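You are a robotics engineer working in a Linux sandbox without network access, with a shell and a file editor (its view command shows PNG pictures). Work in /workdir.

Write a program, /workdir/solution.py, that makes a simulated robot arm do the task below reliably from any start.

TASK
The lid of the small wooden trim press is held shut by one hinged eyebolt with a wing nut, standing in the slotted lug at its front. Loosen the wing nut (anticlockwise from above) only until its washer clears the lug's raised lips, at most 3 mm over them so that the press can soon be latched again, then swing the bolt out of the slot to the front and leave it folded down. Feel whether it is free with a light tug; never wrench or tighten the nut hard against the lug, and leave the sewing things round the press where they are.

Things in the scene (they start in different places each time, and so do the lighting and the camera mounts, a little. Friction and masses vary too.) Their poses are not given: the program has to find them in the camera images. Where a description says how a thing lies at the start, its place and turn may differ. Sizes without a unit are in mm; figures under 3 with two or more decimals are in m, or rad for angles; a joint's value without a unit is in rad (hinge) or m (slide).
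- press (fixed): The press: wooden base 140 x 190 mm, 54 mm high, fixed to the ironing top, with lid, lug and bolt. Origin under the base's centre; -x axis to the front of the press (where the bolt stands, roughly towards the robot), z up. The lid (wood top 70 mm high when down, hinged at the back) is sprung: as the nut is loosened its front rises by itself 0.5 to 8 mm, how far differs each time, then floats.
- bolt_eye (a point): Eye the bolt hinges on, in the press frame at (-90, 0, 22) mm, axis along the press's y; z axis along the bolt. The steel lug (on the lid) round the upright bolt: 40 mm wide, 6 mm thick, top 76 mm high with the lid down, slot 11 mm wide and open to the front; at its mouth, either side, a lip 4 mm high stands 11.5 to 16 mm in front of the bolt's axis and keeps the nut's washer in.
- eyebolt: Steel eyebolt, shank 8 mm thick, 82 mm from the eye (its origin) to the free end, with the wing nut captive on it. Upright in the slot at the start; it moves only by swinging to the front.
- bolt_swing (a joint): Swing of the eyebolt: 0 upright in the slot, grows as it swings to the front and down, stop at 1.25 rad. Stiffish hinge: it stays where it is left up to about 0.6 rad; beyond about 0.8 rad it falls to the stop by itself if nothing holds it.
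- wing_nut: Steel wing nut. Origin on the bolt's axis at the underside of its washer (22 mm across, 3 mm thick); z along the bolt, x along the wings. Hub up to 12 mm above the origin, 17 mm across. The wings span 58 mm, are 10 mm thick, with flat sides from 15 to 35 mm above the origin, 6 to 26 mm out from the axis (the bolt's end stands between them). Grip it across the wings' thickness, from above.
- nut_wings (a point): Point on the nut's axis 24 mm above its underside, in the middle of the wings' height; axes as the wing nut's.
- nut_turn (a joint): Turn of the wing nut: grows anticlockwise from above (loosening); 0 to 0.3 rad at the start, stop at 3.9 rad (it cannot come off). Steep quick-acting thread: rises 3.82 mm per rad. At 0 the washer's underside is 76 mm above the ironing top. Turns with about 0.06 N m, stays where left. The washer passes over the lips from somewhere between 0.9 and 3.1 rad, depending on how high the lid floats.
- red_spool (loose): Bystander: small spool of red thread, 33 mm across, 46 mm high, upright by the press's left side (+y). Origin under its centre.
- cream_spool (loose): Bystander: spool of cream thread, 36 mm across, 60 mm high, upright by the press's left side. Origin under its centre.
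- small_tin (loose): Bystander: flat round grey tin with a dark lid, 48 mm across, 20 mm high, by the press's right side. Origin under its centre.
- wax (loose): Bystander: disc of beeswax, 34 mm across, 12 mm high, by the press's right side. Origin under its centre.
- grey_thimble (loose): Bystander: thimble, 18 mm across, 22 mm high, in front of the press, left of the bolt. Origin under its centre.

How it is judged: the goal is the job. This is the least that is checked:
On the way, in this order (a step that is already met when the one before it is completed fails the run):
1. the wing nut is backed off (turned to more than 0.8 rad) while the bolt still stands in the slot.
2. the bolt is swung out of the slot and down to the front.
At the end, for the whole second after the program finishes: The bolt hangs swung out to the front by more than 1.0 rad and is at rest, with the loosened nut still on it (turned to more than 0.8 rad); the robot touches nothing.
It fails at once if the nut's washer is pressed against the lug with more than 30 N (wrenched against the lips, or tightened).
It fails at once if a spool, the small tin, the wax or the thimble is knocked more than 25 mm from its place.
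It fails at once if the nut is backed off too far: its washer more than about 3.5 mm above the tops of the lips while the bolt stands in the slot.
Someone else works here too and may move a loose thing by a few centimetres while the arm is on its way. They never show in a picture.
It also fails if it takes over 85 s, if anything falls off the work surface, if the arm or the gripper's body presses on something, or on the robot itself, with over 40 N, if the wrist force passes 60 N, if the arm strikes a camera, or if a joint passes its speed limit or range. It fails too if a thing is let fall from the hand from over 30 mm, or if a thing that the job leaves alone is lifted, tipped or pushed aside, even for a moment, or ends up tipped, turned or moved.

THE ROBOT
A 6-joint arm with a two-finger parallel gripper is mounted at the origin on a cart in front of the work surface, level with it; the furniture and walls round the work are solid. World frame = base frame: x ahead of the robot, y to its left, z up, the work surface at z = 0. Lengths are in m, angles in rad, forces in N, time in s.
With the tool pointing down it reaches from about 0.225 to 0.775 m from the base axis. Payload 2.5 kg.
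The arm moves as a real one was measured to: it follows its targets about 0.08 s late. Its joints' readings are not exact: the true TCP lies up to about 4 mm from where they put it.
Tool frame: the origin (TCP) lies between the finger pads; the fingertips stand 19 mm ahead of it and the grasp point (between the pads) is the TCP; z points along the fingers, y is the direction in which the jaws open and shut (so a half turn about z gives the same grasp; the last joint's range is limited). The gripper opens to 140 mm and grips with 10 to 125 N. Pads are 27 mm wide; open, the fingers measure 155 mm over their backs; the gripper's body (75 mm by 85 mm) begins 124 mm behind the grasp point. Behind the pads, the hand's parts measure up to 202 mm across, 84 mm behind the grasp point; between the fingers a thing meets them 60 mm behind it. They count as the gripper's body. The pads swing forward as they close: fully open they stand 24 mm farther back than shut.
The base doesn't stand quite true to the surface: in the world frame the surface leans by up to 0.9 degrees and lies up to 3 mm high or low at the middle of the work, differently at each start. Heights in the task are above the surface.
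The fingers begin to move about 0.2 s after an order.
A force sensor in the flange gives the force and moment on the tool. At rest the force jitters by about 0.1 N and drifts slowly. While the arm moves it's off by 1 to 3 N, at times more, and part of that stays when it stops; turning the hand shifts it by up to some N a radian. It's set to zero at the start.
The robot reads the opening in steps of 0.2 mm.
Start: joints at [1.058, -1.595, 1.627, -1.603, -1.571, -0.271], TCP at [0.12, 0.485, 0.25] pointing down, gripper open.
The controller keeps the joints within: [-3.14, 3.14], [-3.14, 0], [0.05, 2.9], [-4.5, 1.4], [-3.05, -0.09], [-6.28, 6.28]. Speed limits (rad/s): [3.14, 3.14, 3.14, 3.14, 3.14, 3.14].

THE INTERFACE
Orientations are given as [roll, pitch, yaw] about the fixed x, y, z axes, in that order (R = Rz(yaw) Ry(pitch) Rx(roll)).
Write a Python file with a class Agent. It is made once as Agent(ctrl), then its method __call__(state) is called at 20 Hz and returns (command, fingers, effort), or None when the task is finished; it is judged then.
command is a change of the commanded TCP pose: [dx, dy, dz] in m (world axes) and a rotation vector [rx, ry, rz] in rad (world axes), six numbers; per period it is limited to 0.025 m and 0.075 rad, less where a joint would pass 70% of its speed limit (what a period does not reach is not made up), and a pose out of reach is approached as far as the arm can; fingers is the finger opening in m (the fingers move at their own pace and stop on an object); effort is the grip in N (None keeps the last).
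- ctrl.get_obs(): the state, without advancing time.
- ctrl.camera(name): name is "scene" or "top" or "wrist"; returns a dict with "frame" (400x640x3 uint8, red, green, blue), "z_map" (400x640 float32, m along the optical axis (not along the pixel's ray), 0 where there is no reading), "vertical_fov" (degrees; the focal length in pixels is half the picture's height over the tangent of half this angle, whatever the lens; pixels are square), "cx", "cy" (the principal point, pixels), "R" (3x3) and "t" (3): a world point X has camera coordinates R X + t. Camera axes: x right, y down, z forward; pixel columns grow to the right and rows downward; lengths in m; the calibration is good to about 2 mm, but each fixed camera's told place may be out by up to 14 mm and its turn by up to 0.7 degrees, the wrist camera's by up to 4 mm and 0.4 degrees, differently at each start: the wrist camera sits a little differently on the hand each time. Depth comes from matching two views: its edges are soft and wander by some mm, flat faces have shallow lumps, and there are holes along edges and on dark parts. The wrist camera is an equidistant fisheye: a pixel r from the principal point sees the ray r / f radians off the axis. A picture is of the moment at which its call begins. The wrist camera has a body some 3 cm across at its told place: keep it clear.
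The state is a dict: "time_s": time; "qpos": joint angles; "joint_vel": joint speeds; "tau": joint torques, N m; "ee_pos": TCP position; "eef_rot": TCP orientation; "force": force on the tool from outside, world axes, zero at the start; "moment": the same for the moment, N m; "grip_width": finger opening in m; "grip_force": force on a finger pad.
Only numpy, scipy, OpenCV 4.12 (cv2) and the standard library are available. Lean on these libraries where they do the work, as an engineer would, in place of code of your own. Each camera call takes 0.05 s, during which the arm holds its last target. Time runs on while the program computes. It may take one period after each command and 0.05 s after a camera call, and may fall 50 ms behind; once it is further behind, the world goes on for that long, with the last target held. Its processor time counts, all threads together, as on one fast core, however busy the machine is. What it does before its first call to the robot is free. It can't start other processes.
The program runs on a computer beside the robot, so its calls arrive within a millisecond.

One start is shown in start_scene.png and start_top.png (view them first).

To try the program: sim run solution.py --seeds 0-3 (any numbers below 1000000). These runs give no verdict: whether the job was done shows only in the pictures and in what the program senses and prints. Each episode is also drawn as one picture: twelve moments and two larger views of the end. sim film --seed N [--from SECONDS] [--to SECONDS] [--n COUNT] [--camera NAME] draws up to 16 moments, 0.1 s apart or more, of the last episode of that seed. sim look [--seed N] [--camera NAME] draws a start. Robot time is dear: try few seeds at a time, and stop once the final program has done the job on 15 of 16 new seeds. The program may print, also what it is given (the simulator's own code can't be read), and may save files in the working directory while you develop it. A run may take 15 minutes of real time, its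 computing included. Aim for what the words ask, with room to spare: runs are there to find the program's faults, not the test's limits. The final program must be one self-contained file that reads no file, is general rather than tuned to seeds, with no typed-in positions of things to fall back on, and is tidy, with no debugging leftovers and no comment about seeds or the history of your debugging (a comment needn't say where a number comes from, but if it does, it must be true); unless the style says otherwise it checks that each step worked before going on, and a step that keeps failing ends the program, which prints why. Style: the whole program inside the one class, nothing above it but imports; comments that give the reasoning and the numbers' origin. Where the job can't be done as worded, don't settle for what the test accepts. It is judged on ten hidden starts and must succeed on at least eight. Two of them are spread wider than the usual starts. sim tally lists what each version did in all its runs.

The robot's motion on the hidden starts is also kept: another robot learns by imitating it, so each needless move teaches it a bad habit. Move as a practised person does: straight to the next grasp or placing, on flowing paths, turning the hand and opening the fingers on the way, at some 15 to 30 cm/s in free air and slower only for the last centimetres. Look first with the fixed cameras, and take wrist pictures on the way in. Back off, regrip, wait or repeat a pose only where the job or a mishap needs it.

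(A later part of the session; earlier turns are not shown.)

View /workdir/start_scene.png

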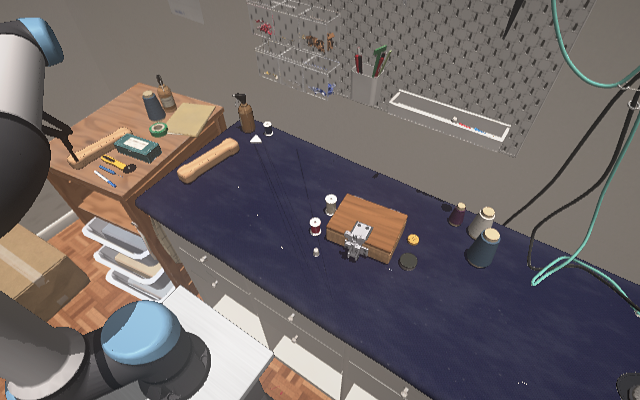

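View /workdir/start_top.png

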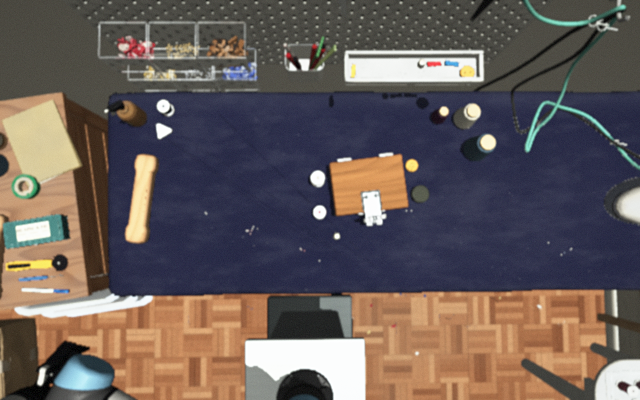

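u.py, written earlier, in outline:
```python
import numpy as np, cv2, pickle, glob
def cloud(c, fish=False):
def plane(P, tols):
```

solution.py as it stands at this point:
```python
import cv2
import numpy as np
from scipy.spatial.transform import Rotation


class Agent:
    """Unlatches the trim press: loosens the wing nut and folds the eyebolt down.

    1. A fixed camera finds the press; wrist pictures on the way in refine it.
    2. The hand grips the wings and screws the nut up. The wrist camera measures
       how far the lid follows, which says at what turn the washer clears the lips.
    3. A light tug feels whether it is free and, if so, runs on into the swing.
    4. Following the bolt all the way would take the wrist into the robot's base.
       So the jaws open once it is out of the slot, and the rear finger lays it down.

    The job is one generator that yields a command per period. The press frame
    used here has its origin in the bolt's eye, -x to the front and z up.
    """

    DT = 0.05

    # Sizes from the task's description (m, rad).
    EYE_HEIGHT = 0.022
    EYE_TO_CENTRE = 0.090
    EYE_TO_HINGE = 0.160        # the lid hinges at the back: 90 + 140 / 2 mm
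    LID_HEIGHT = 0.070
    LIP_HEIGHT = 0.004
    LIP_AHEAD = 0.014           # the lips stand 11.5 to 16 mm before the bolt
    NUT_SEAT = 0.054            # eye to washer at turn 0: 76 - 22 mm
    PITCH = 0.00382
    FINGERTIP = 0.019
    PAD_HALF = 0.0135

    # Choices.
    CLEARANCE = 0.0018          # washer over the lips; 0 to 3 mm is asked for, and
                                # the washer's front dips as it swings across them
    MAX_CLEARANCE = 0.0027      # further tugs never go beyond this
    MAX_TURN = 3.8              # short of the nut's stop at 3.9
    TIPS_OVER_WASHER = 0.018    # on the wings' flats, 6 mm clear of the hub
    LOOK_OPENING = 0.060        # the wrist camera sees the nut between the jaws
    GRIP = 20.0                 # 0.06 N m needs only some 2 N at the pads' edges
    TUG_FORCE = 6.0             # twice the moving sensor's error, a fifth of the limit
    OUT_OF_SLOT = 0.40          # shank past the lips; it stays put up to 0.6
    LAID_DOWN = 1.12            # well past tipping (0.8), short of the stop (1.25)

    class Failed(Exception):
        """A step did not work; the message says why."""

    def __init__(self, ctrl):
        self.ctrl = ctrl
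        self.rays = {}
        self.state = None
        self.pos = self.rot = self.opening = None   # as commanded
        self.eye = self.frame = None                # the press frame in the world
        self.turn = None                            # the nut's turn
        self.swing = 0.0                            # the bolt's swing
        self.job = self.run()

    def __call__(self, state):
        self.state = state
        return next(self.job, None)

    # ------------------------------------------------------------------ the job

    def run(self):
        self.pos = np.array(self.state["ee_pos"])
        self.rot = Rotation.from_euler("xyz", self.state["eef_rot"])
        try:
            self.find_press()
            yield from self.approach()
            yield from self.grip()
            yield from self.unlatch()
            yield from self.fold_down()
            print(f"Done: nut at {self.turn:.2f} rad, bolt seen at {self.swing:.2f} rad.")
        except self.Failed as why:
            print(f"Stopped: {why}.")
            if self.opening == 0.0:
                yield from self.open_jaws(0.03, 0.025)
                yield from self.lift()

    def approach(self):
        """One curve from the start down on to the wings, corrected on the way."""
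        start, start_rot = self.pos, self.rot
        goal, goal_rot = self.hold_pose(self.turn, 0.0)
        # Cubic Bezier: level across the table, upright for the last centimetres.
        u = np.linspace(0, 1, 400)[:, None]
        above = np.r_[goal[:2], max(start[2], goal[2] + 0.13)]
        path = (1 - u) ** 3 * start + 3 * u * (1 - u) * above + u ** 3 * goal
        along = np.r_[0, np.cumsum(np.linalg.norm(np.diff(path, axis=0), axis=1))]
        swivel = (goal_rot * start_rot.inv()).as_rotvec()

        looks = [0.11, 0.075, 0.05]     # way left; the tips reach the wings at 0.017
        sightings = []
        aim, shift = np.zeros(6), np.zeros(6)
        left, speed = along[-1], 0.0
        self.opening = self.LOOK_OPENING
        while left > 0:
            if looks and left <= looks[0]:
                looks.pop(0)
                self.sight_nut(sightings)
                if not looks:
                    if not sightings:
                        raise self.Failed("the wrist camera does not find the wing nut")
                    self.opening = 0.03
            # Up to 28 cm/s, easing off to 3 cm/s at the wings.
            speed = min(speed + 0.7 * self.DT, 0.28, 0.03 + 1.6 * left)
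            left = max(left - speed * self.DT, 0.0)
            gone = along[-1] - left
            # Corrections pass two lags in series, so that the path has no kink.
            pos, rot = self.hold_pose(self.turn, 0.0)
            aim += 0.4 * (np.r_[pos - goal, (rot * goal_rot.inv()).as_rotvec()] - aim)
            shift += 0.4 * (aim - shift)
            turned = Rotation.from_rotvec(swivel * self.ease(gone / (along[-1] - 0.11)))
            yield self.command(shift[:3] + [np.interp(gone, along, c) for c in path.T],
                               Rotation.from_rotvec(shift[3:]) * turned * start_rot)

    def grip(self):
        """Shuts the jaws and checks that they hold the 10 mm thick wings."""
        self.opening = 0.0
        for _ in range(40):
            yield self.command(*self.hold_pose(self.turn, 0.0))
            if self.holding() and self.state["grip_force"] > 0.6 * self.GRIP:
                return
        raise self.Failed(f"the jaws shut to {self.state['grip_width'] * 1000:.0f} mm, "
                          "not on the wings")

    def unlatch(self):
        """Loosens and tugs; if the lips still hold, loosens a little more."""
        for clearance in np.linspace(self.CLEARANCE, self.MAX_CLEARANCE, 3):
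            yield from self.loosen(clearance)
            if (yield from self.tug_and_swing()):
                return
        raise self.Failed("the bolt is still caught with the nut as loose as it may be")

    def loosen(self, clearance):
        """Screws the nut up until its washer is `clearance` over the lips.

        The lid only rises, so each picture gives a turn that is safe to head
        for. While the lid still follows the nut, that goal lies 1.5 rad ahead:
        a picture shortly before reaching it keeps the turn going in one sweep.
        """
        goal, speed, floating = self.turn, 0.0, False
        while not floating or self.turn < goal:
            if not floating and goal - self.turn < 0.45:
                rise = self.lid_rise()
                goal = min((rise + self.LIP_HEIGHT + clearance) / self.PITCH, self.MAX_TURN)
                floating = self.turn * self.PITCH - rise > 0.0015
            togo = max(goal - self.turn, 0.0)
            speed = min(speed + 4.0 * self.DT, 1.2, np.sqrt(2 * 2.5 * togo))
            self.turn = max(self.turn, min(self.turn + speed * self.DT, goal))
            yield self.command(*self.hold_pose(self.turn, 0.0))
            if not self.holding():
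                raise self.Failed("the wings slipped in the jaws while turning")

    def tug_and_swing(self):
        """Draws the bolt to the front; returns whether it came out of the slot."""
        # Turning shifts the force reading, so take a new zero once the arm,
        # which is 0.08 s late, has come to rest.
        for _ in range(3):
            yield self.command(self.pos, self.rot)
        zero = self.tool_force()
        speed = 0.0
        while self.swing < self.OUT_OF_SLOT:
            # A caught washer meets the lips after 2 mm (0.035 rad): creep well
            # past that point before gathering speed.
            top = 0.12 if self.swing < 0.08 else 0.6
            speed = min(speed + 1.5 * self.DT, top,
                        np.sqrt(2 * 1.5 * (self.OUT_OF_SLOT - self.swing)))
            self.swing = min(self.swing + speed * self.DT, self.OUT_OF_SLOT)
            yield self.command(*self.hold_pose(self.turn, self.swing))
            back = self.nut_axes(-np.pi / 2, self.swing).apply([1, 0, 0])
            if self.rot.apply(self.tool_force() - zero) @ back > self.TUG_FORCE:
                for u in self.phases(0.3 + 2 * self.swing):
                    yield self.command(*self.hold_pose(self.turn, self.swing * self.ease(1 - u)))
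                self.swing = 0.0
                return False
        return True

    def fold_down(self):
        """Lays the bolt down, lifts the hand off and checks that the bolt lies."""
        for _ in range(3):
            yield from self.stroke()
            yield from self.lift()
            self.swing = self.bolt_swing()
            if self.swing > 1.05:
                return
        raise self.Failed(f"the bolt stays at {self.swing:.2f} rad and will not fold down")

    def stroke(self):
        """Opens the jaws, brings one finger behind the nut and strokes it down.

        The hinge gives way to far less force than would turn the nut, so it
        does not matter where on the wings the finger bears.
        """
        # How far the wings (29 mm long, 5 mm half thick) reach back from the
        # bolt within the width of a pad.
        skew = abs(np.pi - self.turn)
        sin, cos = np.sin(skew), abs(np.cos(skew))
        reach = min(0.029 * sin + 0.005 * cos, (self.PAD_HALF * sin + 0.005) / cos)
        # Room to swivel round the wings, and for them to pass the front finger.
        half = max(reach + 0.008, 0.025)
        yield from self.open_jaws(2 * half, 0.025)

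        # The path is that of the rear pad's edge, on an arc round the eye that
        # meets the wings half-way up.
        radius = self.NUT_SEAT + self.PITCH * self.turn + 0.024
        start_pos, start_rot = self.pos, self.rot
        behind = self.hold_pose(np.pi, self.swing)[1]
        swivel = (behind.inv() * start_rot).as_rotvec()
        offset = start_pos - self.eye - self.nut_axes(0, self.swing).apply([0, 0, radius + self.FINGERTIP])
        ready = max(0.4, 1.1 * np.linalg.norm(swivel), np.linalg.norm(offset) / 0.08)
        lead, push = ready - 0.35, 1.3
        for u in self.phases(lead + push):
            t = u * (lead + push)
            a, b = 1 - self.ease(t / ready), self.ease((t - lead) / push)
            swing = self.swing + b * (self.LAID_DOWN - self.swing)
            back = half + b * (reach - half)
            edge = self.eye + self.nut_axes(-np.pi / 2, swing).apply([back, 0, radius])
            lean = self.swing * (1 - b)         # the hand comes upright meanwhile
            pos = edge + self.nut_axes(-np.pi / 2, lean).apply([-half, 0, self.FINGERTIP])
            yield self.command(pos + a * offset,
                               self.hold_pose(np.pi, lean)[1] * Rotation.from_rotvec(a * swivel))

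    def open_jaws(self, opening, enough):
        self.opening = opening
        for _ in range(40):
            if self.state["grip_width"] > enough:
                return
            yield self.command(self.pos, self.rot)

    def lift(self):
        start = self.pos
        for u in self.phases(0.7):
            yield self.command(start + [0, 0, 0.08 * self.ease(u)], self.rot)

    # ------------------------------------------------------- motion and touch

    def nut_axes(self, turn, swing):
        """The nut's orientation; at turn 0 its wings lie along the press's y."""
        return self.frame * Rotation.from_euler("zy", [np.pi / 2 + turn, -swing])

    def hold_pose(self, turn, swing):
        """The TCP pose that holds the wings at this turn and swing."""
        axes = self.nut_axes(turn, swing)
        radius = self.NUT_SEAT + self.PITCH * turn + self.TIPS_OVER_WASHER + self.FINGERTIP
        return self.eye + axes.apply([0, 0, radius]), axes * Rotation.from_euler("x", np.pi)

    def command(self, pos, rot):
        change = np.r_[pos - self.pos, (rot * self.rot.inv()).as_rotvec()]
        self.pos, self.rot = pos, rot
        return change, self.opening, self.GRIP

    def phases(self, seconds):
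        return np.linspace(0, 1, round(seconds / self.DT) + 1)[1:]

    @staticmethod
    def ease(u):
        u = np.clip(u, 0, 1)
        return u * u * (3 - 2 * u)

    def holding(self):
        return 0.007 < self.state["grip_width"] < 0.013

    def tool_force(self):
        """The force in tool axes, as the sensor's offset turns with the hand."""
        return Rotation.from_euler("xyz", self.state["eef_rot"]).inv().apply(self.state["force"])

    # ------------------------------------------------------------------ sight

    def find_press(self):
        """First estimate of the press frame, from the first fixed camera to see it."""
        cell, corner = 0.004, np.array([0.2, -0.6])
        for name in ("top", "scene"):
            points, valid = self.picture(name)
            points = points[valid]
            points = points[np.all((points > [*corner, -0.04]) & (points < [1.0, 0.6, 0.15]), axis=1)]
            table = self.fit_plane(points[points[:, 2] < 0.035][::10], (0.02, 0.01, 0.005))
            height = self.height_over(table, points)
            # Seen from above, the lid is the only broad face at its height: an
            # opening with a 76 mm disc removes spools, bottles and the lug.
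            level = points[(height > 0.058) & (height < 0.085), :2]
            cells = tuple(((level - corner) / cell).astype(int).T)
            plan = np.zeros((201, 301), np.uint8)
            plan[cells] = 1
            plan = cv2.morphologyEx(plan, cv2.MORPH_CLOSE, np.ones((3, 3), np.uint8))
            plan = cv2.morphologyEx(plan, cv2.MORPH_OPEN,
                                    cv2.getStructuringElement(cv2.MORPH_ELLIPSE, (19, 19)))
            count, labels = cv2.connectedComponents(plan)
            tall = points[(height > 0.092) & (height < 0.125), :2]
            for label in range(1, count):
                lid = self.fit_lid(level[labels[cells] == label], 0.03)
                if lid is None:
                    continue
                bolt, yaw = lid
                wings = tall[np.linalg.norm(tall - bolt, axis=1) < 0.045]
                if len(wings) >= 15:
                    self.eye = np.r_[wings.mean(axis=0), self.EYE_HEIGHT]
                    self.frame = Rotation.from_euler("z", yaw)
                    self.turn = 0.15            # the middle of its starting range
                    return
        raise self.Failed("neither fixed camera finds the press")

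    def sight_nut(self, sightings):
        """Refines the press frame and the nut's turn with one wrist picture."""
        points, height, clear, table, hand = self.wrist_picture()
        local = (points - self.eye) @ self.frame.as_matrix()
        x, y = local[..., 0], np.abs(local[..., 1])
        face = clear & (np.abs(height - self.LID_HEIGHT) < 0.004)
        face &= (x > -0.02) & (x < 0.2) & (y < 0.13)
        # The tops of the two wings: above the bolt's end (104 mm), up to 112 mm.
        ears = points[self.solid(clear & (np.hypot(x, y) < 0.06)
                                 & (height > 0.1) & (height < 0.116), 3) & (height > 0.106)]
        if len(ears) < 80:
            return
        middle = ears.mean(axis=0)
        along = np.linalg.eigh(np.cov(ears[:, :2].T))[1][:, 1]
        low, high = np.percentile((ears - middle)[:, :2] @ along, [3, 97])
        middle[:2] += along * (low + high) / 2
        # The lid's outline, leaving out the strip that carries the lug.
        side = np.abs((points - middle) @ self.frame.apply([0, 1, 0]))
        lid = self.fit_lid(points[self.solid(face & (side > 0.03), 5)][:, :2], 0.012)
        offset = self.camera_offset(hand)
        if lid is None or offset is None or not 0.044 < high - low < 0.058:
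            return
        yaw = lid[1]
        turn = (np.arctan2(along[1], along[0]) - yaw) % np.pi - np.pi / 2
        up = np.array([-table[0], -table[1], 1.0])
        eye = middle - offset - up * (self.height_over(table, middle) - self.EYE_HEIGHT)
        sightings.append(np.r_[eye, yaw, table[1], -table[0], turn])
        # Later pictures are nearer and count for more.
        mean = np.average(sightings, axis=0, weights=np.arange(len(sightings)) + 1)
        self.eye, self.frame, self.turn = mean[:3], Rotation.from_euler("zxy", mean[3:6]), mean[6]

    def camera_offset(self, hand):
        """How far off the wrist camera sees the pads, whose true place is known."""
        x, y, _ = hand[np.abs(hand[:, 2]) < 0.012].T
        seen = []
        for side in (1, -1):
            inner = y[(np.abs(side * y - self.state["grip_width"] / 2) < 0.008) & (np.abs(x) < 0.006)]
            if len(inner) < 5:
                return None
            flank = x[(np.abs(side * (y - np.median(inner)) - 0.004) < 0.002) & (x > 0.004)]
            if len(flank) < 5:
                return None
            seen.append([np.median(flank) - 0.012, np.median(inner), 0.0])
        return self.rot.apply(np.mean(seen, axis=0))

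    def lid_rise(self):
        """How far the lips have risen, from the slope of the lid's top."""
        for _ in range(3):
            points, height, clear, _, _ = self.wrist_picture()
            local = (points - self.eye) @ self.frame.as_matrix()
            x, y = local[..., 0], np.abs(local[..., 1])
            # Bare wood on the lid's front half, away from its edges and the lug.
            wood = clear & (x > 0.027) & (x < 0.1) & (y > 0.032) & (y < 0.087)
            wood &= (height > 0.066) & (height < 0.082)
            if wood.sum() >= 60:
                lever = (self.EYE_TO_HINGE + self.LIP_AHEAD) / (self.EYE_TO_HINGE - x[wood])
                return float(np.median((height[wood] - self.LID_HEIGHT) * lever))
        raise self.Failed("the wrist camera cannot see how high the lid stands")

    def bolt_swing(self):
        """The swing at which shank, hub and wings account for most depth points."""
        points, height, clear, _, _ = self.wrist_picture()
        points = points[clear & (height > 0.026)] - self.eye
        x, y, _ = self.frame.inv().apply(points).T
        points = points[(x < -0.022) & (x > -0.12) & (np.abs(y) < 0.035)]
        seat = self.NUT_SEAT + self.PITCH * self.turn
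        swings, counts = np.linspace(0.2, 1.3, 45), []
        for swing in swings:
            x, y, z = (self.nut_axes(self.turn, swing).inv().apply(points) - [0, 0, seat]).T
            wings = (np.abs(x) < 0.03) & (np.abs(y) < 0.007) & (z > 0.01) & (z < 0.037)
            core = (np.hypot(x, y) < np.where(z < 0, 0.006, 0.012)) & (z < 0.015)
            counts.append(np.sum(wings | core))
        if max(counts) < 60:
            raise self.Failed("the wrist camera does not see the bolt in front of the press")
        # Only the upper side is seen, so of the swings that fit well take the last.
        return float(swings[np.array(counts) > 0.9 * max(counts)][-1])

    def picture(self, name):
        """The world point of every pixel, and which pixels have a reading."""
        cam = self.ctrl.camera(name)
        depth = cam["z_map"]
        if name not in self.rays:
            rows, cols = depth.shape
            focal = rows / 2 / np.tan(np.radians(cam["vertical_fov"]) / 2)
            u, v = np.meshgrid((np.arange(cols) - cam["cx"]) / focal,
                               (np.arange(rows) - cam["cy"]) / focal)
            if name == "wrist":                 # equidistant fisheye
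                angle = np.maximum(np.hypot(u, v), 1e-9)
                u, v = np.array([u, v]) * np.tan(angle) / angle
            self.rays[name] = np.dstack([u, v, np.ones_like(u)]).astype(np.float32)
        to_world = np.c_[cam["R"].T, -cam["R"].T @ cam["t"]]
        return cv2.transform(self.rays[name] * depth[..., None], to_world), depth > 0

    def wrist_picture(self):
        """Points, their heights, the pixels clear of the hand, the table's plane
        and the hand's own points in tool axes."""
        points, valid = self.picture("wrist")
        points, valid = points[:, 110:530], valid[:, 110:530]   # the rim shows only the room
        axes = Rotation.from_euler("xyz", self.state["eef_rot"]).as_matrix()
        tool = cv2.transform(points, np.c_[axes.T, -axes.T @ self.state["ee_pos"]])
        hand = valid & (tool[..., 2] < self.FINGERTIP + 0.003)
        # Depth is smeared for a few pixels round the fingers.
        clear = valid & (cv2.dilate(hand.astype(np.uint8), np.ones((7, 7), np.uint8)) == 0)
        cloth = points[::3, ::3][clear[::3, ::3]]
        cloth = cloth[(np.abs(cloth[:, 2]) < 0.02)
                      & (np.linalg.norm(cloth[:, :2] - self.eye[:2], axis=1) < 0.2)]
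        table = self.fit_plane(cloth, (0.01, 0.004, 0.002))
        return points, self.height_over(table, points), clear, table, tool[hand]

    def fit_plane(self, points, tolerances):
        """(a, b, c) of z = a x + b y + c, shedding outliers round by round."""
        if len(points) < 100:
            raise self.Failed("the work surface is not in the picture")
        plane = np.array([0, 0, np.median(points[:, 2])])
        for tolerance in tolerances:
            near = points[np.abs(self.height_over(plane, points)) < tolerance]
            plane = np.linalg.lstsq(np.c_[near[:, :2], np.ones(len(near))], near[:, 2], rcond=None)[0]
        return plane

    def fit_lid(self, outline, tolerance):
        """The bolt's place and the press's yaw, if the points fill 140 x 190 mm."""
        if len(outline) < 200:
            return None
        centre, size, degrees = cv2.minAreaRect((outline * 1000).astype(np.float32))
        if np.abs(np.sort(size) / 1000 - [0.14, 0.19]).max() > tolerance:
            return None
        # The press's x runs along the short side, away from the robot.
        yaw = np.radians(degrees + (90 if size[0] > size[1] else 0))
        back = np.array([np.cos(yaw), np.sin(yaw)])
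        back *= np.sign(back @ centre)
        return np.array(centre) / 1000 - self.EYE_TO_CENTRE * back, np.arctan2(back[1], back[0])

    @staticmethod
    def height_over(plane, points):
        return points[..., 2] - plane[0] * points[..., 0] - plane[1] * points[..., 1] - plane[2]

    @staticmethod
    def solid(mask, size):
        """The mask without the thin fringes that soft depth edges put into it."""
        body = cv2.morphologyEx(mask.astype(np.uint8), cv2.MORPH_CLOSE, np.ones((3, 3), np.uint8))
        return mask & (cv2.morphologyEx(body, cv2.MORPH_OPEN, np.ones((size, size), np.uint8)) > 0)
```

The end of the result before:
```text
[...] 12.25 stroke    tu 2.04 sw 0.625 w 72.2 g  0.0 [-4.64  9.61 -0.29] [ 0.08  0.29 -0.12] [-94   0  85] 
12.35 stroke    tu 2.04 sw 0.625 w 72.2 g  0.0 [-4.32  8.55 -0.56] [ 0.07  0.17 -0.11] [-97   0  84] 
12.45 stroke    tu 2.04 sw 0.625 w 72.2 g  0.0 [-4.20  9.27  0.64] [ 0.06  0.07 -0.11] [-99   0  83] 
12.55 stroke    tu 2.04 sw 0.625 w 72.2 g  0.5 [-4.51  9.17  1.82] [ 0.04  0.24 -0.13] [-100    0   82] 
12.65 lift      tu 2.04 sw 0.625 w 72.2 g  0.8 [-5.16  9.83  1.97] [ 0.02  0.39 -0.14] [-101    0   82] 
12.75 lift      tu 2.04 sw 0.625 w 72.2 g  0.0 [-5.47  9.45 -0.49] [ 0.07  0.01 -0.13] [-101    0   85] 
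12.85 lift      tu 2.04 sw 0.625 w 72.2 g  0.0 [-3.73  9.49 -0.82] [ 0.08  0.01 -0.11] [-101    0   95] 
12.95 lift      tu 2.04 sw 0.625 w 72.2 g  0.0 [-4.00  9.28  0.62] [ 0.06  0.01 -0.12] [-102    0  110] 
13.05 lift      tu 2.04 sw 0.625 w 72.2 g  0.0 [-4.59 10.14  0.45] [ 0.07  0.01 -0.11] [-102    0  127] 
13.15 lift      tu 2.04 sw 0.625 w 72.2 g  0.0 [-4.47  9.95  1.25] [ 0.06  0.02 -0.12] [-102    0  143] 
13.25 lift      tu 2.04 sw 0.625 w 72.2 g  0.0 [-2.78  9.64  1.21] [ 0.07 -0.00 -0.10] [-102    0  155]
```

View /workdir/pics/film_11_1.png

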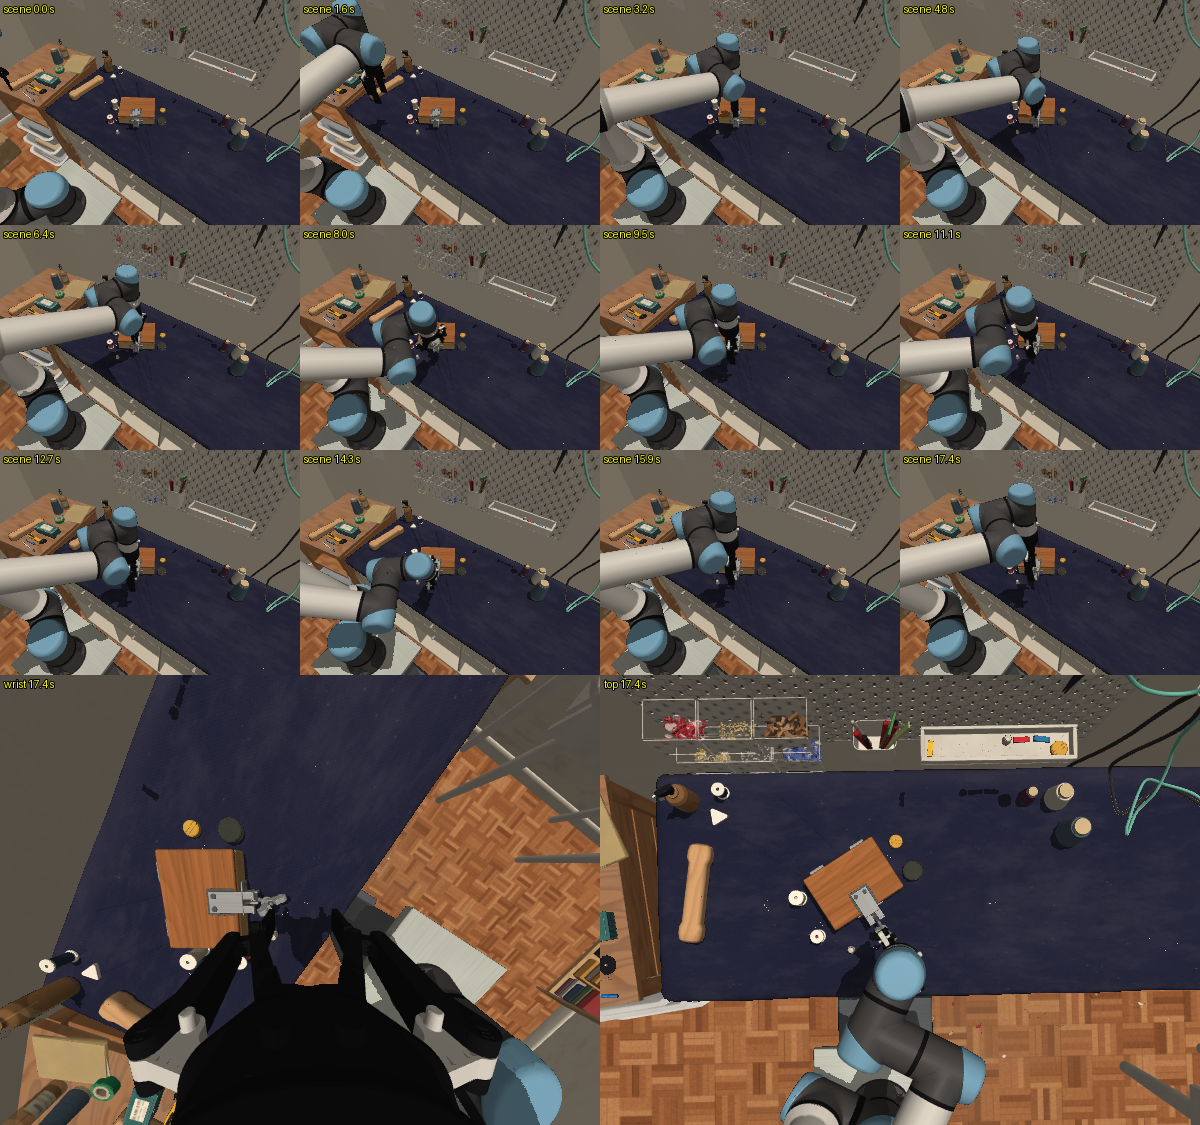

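```bash
cd /workdir; sim film --seed 1 --from 7.4 --to 10.4 --n 16 --camera wrist; cat > side.py <<'E'
import sys
from u import *
rows=[]
for fn in sys.argv[1:]:
    log,pics,eye,F=pickle.load(open(fn,'rb'))
    t0=[l[1]['time_s'] for l in log if l[0]=='stroke'][0]
    for n,c,st in pics:
        if st['time_s']<t0: continue
        P,ok=cloud(c,True); L=F.inv().apply(P[ok]-eye)*1e3
        L=L[(abs(L[:,1])<35)&(L[:,0]<10)&(L[:,0]>-120)&(L[:,2]>-15)&(L[:,2]<100)]
        im=np.zeros((360,800,3),'u1'); col=cv2.applyColorMap(((L[:,2]+15)*2.2).astype('u1'),cv2.COLORMAP_TURBO)[:,0]
        im[(305-3*L[:,2]).astype(int),(365+3*L[:,0]).astype(int)]=255
        im[(180-3*L[:,1]).astype(int),(765+3*L[:,0]).astype(int)]=col
        for a in(.4,.8,1.25): cv2.line(im,(365,305),(int(365-330*np.sin(a)),int(305-330*np.cos(a))),(0,0,255))
        rows.append(np.hstack([im,cv2.resize(c['frame'][150:270,230:380,::-1],None,fx=3,fy=3)]))
cv2.imwrite('a.png',np.vstack(rows))
E
python3 side.py d/r_215696857.pkl d/r_215702850.pkl
```

View /workdir/a.png

```text
picture: /workdir/pics/part_0_1.png
```

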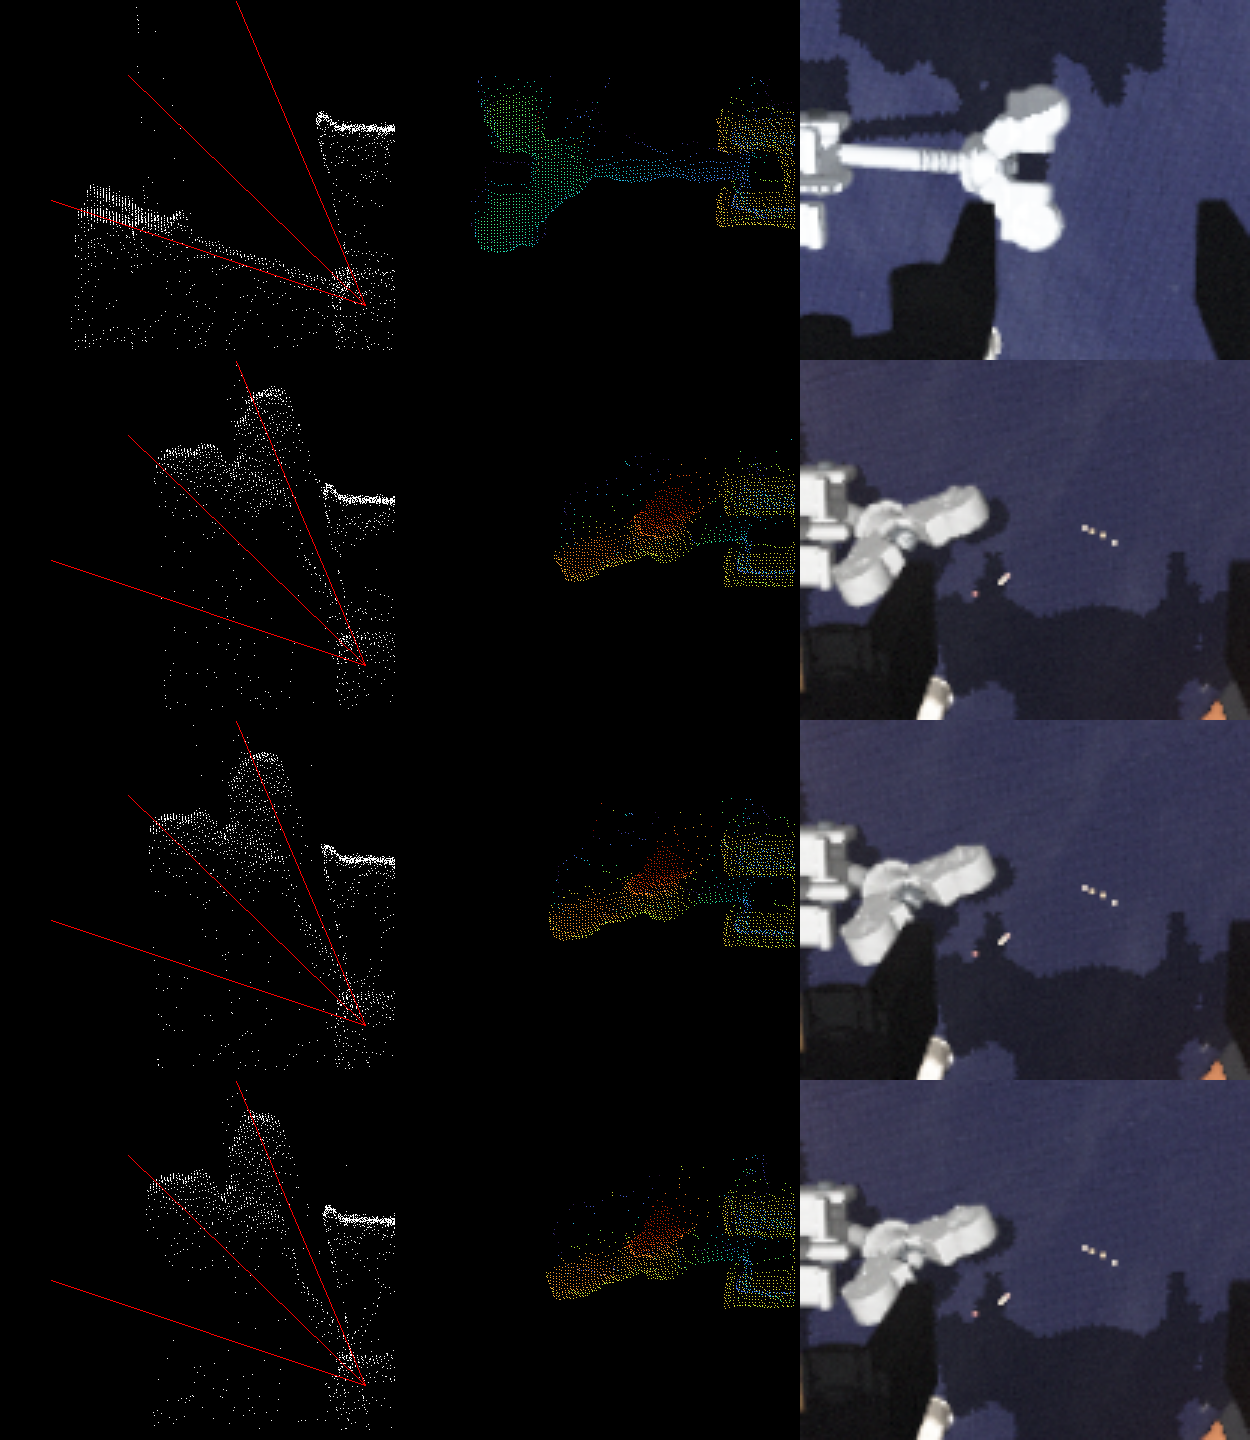

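```bash
cd /workdir; cat > t.py <<'E'
from u import *
from scipy.spatial.transform import Rotation as Ro
ims=[]
for fn,idx in (('d/r_215696857.pkl',(1,-1)),('d/r_215702850.pkl',(1,4,-1))):
    log,pics,eye,F=pickle.load(open(fn,'rb'))
    for i in idx:
        n,c,st=pics[i]; P,ok=cloud(c,True); ok&=c['frame'].max(2)<45
        T=Ro.from_euler('xyz',st['eef_rot']).inv().apply(P[ok]-st['ee_pos'])*1e3
        T=T[(abs(T[:,0])<20)&(abs(T[:,1])<70)&(T[:,2]<30)&(T[:,2]>-30)]
        im=np.zeros((301,700),'u1'); im[(150+5*T[:,2]).astype(int),(350+5*T[:,1]).astype(int)]=255; im=cv2.dilate(im,np.ones((2,2))); im[245]=120
        cv2.putText(im,'%.0f'%(st['grip_width']*1e3),(10,290),0,.7,255); ims.append(im)
cv2.imwrite('a.png',np.vstack(ims))
E
python3 t.py
```

View /workdir/a.png

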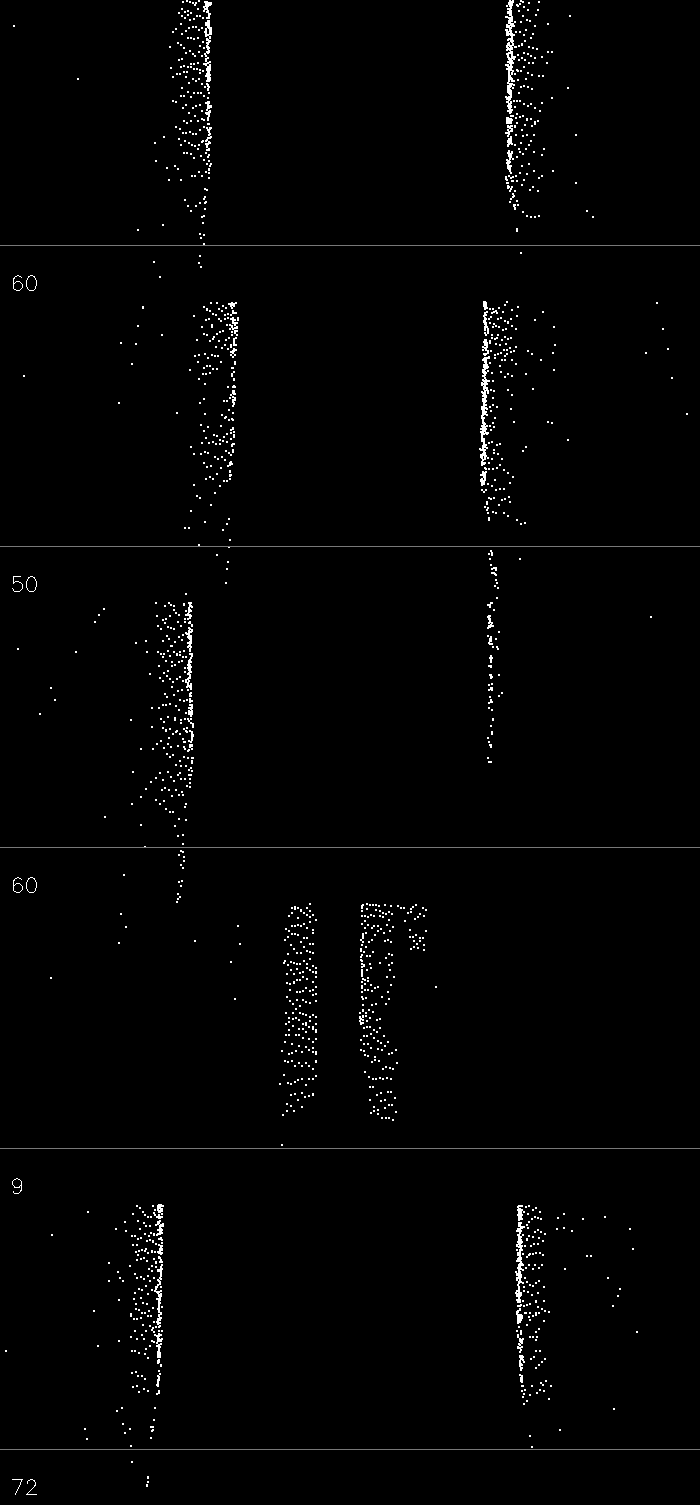

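```bash
cd /workdir; cat > ed.py <<'E'
s=open('solution.py').read()
a=s.index('    def tug_and_swing'); b=s.index('    def lift(self)')
s=s[:a]+'''    def tug_and_swing(self):
        """Draws the bolt to the front; returns whether it came out of the slot."""
        # Turning shifts the force reading, so take a new zero once the arm,
        # which is 0.08 s late, has come to rest.
        for _ in range(2):
            yield self.command(self.pos, self.rot)
        zero = self.state["force"]
        speed = give = 0.0
        while self.swing < self.OUT_OF_SLOT:
            # A caught washer meets the lips after 2 mm (0.035 rad): creep well
            # past that point before gathering speed.
            togo = self.OUT_OF_SLOT - self.swing
            speed = min(speed + 1.5 * self.DT, 0.12 if self.swing < 0.09 else 0.6,
                        np.sqrt(2 * 1.5 * togo))
            self.swing = min(self.swing + speed * self.DT, self.OUT_OF_SLOT)
            back, _, along = self.bolt_axes(self.swing).as_matrix().T
            force = self.state["force"] - zero
            if force @ back > self.TUG_FORCE and self.opening == 0.0:
                for u in self.phases(0.3 + 2 * self.swing):
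                    yield self.command(*self.hold_pose(self.turn, self.swing * self.ease(1 - u)))
                self.swing = 0.0
                return False
            # Yield along the bolt, as the eye is known only to a millimetre or two.
            give += 1.5e-5 * (force @ along)
            if togo < 0.03:                     # the fingers start 0.2 s after the order
                self.opening = 0.05
            pos, rot = self.hold_pose(self.turn, self.swing)
            yield self.command(pos + give * along, rot)
        return True

    def fold_down(self):
        """Lays the bolt down, lifts the hand off and checks that the bolt lies."""
        for lean in (self.swing, 0.0, 0.0):
            yield from self.stroke(lean)
            yield from self.lift()
            self.swing = self.bolt_swing()
            if self.swing > 1.05:
                return
        raise self.Failed(f"the bolt stays at {self.swing:.2f} rad and will not fold down")

    def stroke(self, lean):
        """Opens the jaws, brings one finger behind the nut and strokes it down,
        while the hand comes upright from `lean`.

        The hinge gives way to far less force than would turn the nut, so the
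        finger may bear on one wing alone.
        """
        # The wings (29 mm long, 5 mm half thick) lie across the swing at a turn
        # of pi; at any other turn one of them reaches back, off to one side.
        sin, cos = np.sin(self.turn), np.cos(self.turn)
        reach = 0.029 * abs(sin) + 0.005 * cos ** 2
        aside = -0.024 * sin * cos
        # The pad's edge goes below the widest part of that wing, not to ride over it.
        radius = self.NUT_SEAT + self.PITCH * self.turn + 0.020 - 0.006 * abs(sin)
        # Room to swivel round the wings, and for them to pass the front finger.
        half = max(reach + 0.008, 0.027)
        tip = self.FINGERTIP - 0.024 * (half / 0.07) ** 2   # opening draws the pads back
        yield from self.open_jaws(2 * half)

        def pose(u):
            """The rear pad's edge closes on the wing along an arc round the eye."""
            arc = self.bolt_axes(self.swing + u * (self.LAID_DOWN - self.swing))
            edge = self.eye + arc.apply([half + u * (reach - half), aside, radius])
            return (edge + self.bolt_axes(lean * (1 - u)).apply([-half, 0, tip]),
                    self.hold_pose(np.pi, lean * (1 - u))[1])

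        # Getting into place overlaps the start of the stroke. Height is lost
        # last, so that a hand coming from above passes over the wing.
        pos, rot = pose(0)
        offset, swivel = self.pos - pos, (rot.inv() * self.rot).as_rotvec()
        ready = max(0.35, 1.1 * np.linalg.norm(swivel), np.linalg.norm(offset) / 0.1)
        lead, push = ready - 0.35, 1.3
        zero = self.state["force"][2]
        for t in self.phases(lead + push) * (lead + push):
            rest = 1 - self.ease(t / ready)
            pos, rot = pose(self.ease((t - lead) / push))
            yield self.command(pos + offset * [rest ** 2, rest ** 2, 1 - (1 - rest) ** 2],
                               rot * Rotation.from_rotvec(rest * swivel))
            if self.state["force"][2] - zero > 8.0:     # the finger has landed on something
                return

    def open_jaws(self, opening):
        """Orders the opening and waits only until the pads are off the wings."""
        self.opening = opening
        for _ in range(20):
            if self.state["grip_width"] > 0.015:
                return
            yield self.command(self.pos, self.rot)

'''+s[b:]
s=s.replace('self.open_jaws(0.03, 0.025)','self.open_jaws(0.03)')
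s=s.replace('''    def nut_axes(self''','''    def bolt_axes(self, swing):
        """The bolt's orientation: z along it, x against the way it swings."""
        return self.frame * Rotation.from_euler("y", -swing)

    def nut_axes(self''').replace('self.frame * Rotation.from_euler("zy", [np.pi / 2 + turn, -swing])','self.bolt_axes(swing) * Rotation.from_euler("z", np.pi / 2 + turn)')
s=s.replace("    PAD_HALF = 0.0135\n","")
s=s.replace("looks = [0.11, 0.075, 0.05]     #","looks = [0.10, 0.07, 0.05]      #").replace("(along[-1] - 0.11)","(along[-1] - 0.10)")
s=s.replace('''            gone = along''','''            if left < 0.003:                    # the fingers start 0.2 s after the order
                self.opening = 0.0
            gone = along''')
s=s.replace('''"""Shuts the jaws and checks that they hold the 10 mm thick wings."""
        self.opening = 0.0
''','''"""Checks that the closing jaws come to hold the 10 mm thick wings."""
''').replace("0.007 < self.state","0.006 < self.state")
open('solution.py','w').write(s)
E
python3 ed.py; cat solution.py wrap.py > dev.py; (cat dev.py; echo "    CLEARANCE=-0.0015") > dev2.py; sim run dev.py --seeds 1-3; sim run dev2.py --seeds 0-1
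```

```text
seed 1: ran (11.55 s)
  peaks (forces smoothed over 0.04 s; joint_speed as a share of its limit): {'wrist_N': 4.79, 'joint_speed': 0.46}
  printed:
    sight [465.6   2.2  24.2 553.4  -8.7  12.4 297.3] [  4.66 -18.63   2.21]
    sight [465.    1.9  24.1 553.9  -8.5  13.2 303.8] [-0.43 -0.18 -0.09]
    sight [465.8   1.8  24.  555.8  -8.3  12.9 313. ] [ 0.28 -0.09 -0.07]
    turn 0.31 nut 1.17 rise 0.53
    turn 1.24 nut 4.73 rise 1.97
    Done: nut at 2.03 rad, bolt seen at 1.27 rad.
    d/r_216047276.pkl
seed 2: ran (12.35 s)
  peaks (forces smoothed over 0.04 s; joint_speed as a share of its limit): {'wrist_N': 4.42, 'joint_speed': 0.43}
  printed:
    sight [ 559.1  -96.6   21.1 -747.8    1.7   -0.7   95.1] [-14.74  -1.77  -0.95]
    sight [ 559.1  -96.7   21.  -750.     1.8   -0.3  116. ] [-0.04 -0.07 -0.06]
    sight [ 559.7  -96.7   20.9 -742.6    1.7   -0.1  121.9] [ 0.28 -0.01 -0.05]
    turn 0.12 nut 0.44 rise 0.47
    turn 1.23 nut 4.68 rise 0.86
    Done: nut at 1.74 rad, bolt seen at 1.27 rad.
    d/r_216049563.pkl
seed 3: ran (12.3 s)
  peaks (forces smoothed over 0.04 s; joint_speed as a share of its limit): {'wrist_N': 5.66, 'joint_speed': 0.41}
  printed:
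    sight [ 546.7 -194.1   20.2   54.    -3.1   -8.4  273. ] [-3.85  7.4  -1.79]
    sight [ 546.9 -194.    20.2   66.    -2.9   -7.7  261.2] [ 0.12  0.1  -0.03]
    sight [ 546.8 -193.1   20.4   65.8   -3.2   -8.3  261.6] [-0.03  0.46  0.1 ]
    turn 0.26 nut 1.01 rise 1.66
    turn 1.55 nut 5.93 rise 4.04
    Done: nut at 2.57 rad, bolt seen at 1.27 rad.
    d/r_216047286.pkl
seed 1 drawn, picture: /workdir/pics/film_14_1.png
seed 2 drawn, picture: /workdir/pics/film_14_2.png
seed 3 drawn, picture: /workdir/pics/film_14_3.png
3 run
seed 0: ran (13.45 s)
  peaks (forces smoothed over 0.04 s; joint_speed as a share of its limit): {'wrist_N': 19.17, 'joint_speed': 0.39}
  printed:
    sight [ 576.8  -19.9   25.8 -467.7    1.5    9.1  206.4] [-10.52  -1.27   3.8 ]
    sight [ 576.8  -20.5   25.8 -469.5    1.3    9.5  188.1] [ 0.03 -0.39 -0.02]
    sight [ 576.7  -20.6   25.9 -474.     1.     9.4  187.6] [-0.08 -0.14  0.04]
    turn 0.19 nut 0.73 rise 1.01
    turn 0.52 nut 1.99 rise 2.16
    turn 0.82 nut 3.14 rise 3.32
    turn 1.12 nut 4.28 rise 4.56
    turn 1.42 nut 5.43 rise 5.46
    turn 1.66 nut 6.34 rise 5.54
    turn 1.72 nut 6.57 rise 5.51
    turn 1.78 nut 6.80 rise 5.58
    turn 1.84 nut 7.03 rise 5.53
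    turn 2.10 nut 8.03 rise 5.57
    Done: nut at 2.66 rad, bolt seen at 1.27 rad.
    d/r_216076014.pkl
seed 1: ran (13.45 s)
  peaks (forces smoothed over 0.04 s; joint_speed as a share of its limit): {'wrist_N': 12.48, 'joint_speed': 0.46}
  printed:
    sight [465.6   2.2  24.2 553.4  -8.7  12.4 297.3] [  4.66 -18.63   2.21]
    sight [465.    1.9  24.1 553.9  -8.5  13.2 303.8] [-0.43 -0.18 -0.09]
    sight [465.8   1.8  24.  555.8  -8.3  12.9 313. ] [ 0.28 -0.09 -0.07]
    turn 0.31 nut 1.17 rise 0.53
    turn 0.37 nut 1.40 rise 0.75
    turn 0.41 nut 1.56 rise 0.91
    turn 0.46 nut 1.75 rise 1.07
    turn 0.52 nut 1.98 rise 1.24
    turn 0.58 nut 2.21 rise 1.42
    turn 0.64 nut 2.43 rise 1.82
    turn 0.70 nut 2.66 rise 1.72
    turn 0.76 nut 2.89 rise 1.78
    turn 0.82 nut 3.12 rise 1.83
    turn 0.88 nut 3.35 rise 1.76
    turn 1.12 nut 4.26 rise 1.89
    Done: nut at 1.70 rad, bolt seen at 1.25 rad.
    d/r_216075929.pkl
seed 0 drawn, picture: /workdir/pics/film_16_0.png
seed 1 drawn, picture: /workdir/pics/film_16_1.png
2 run
```

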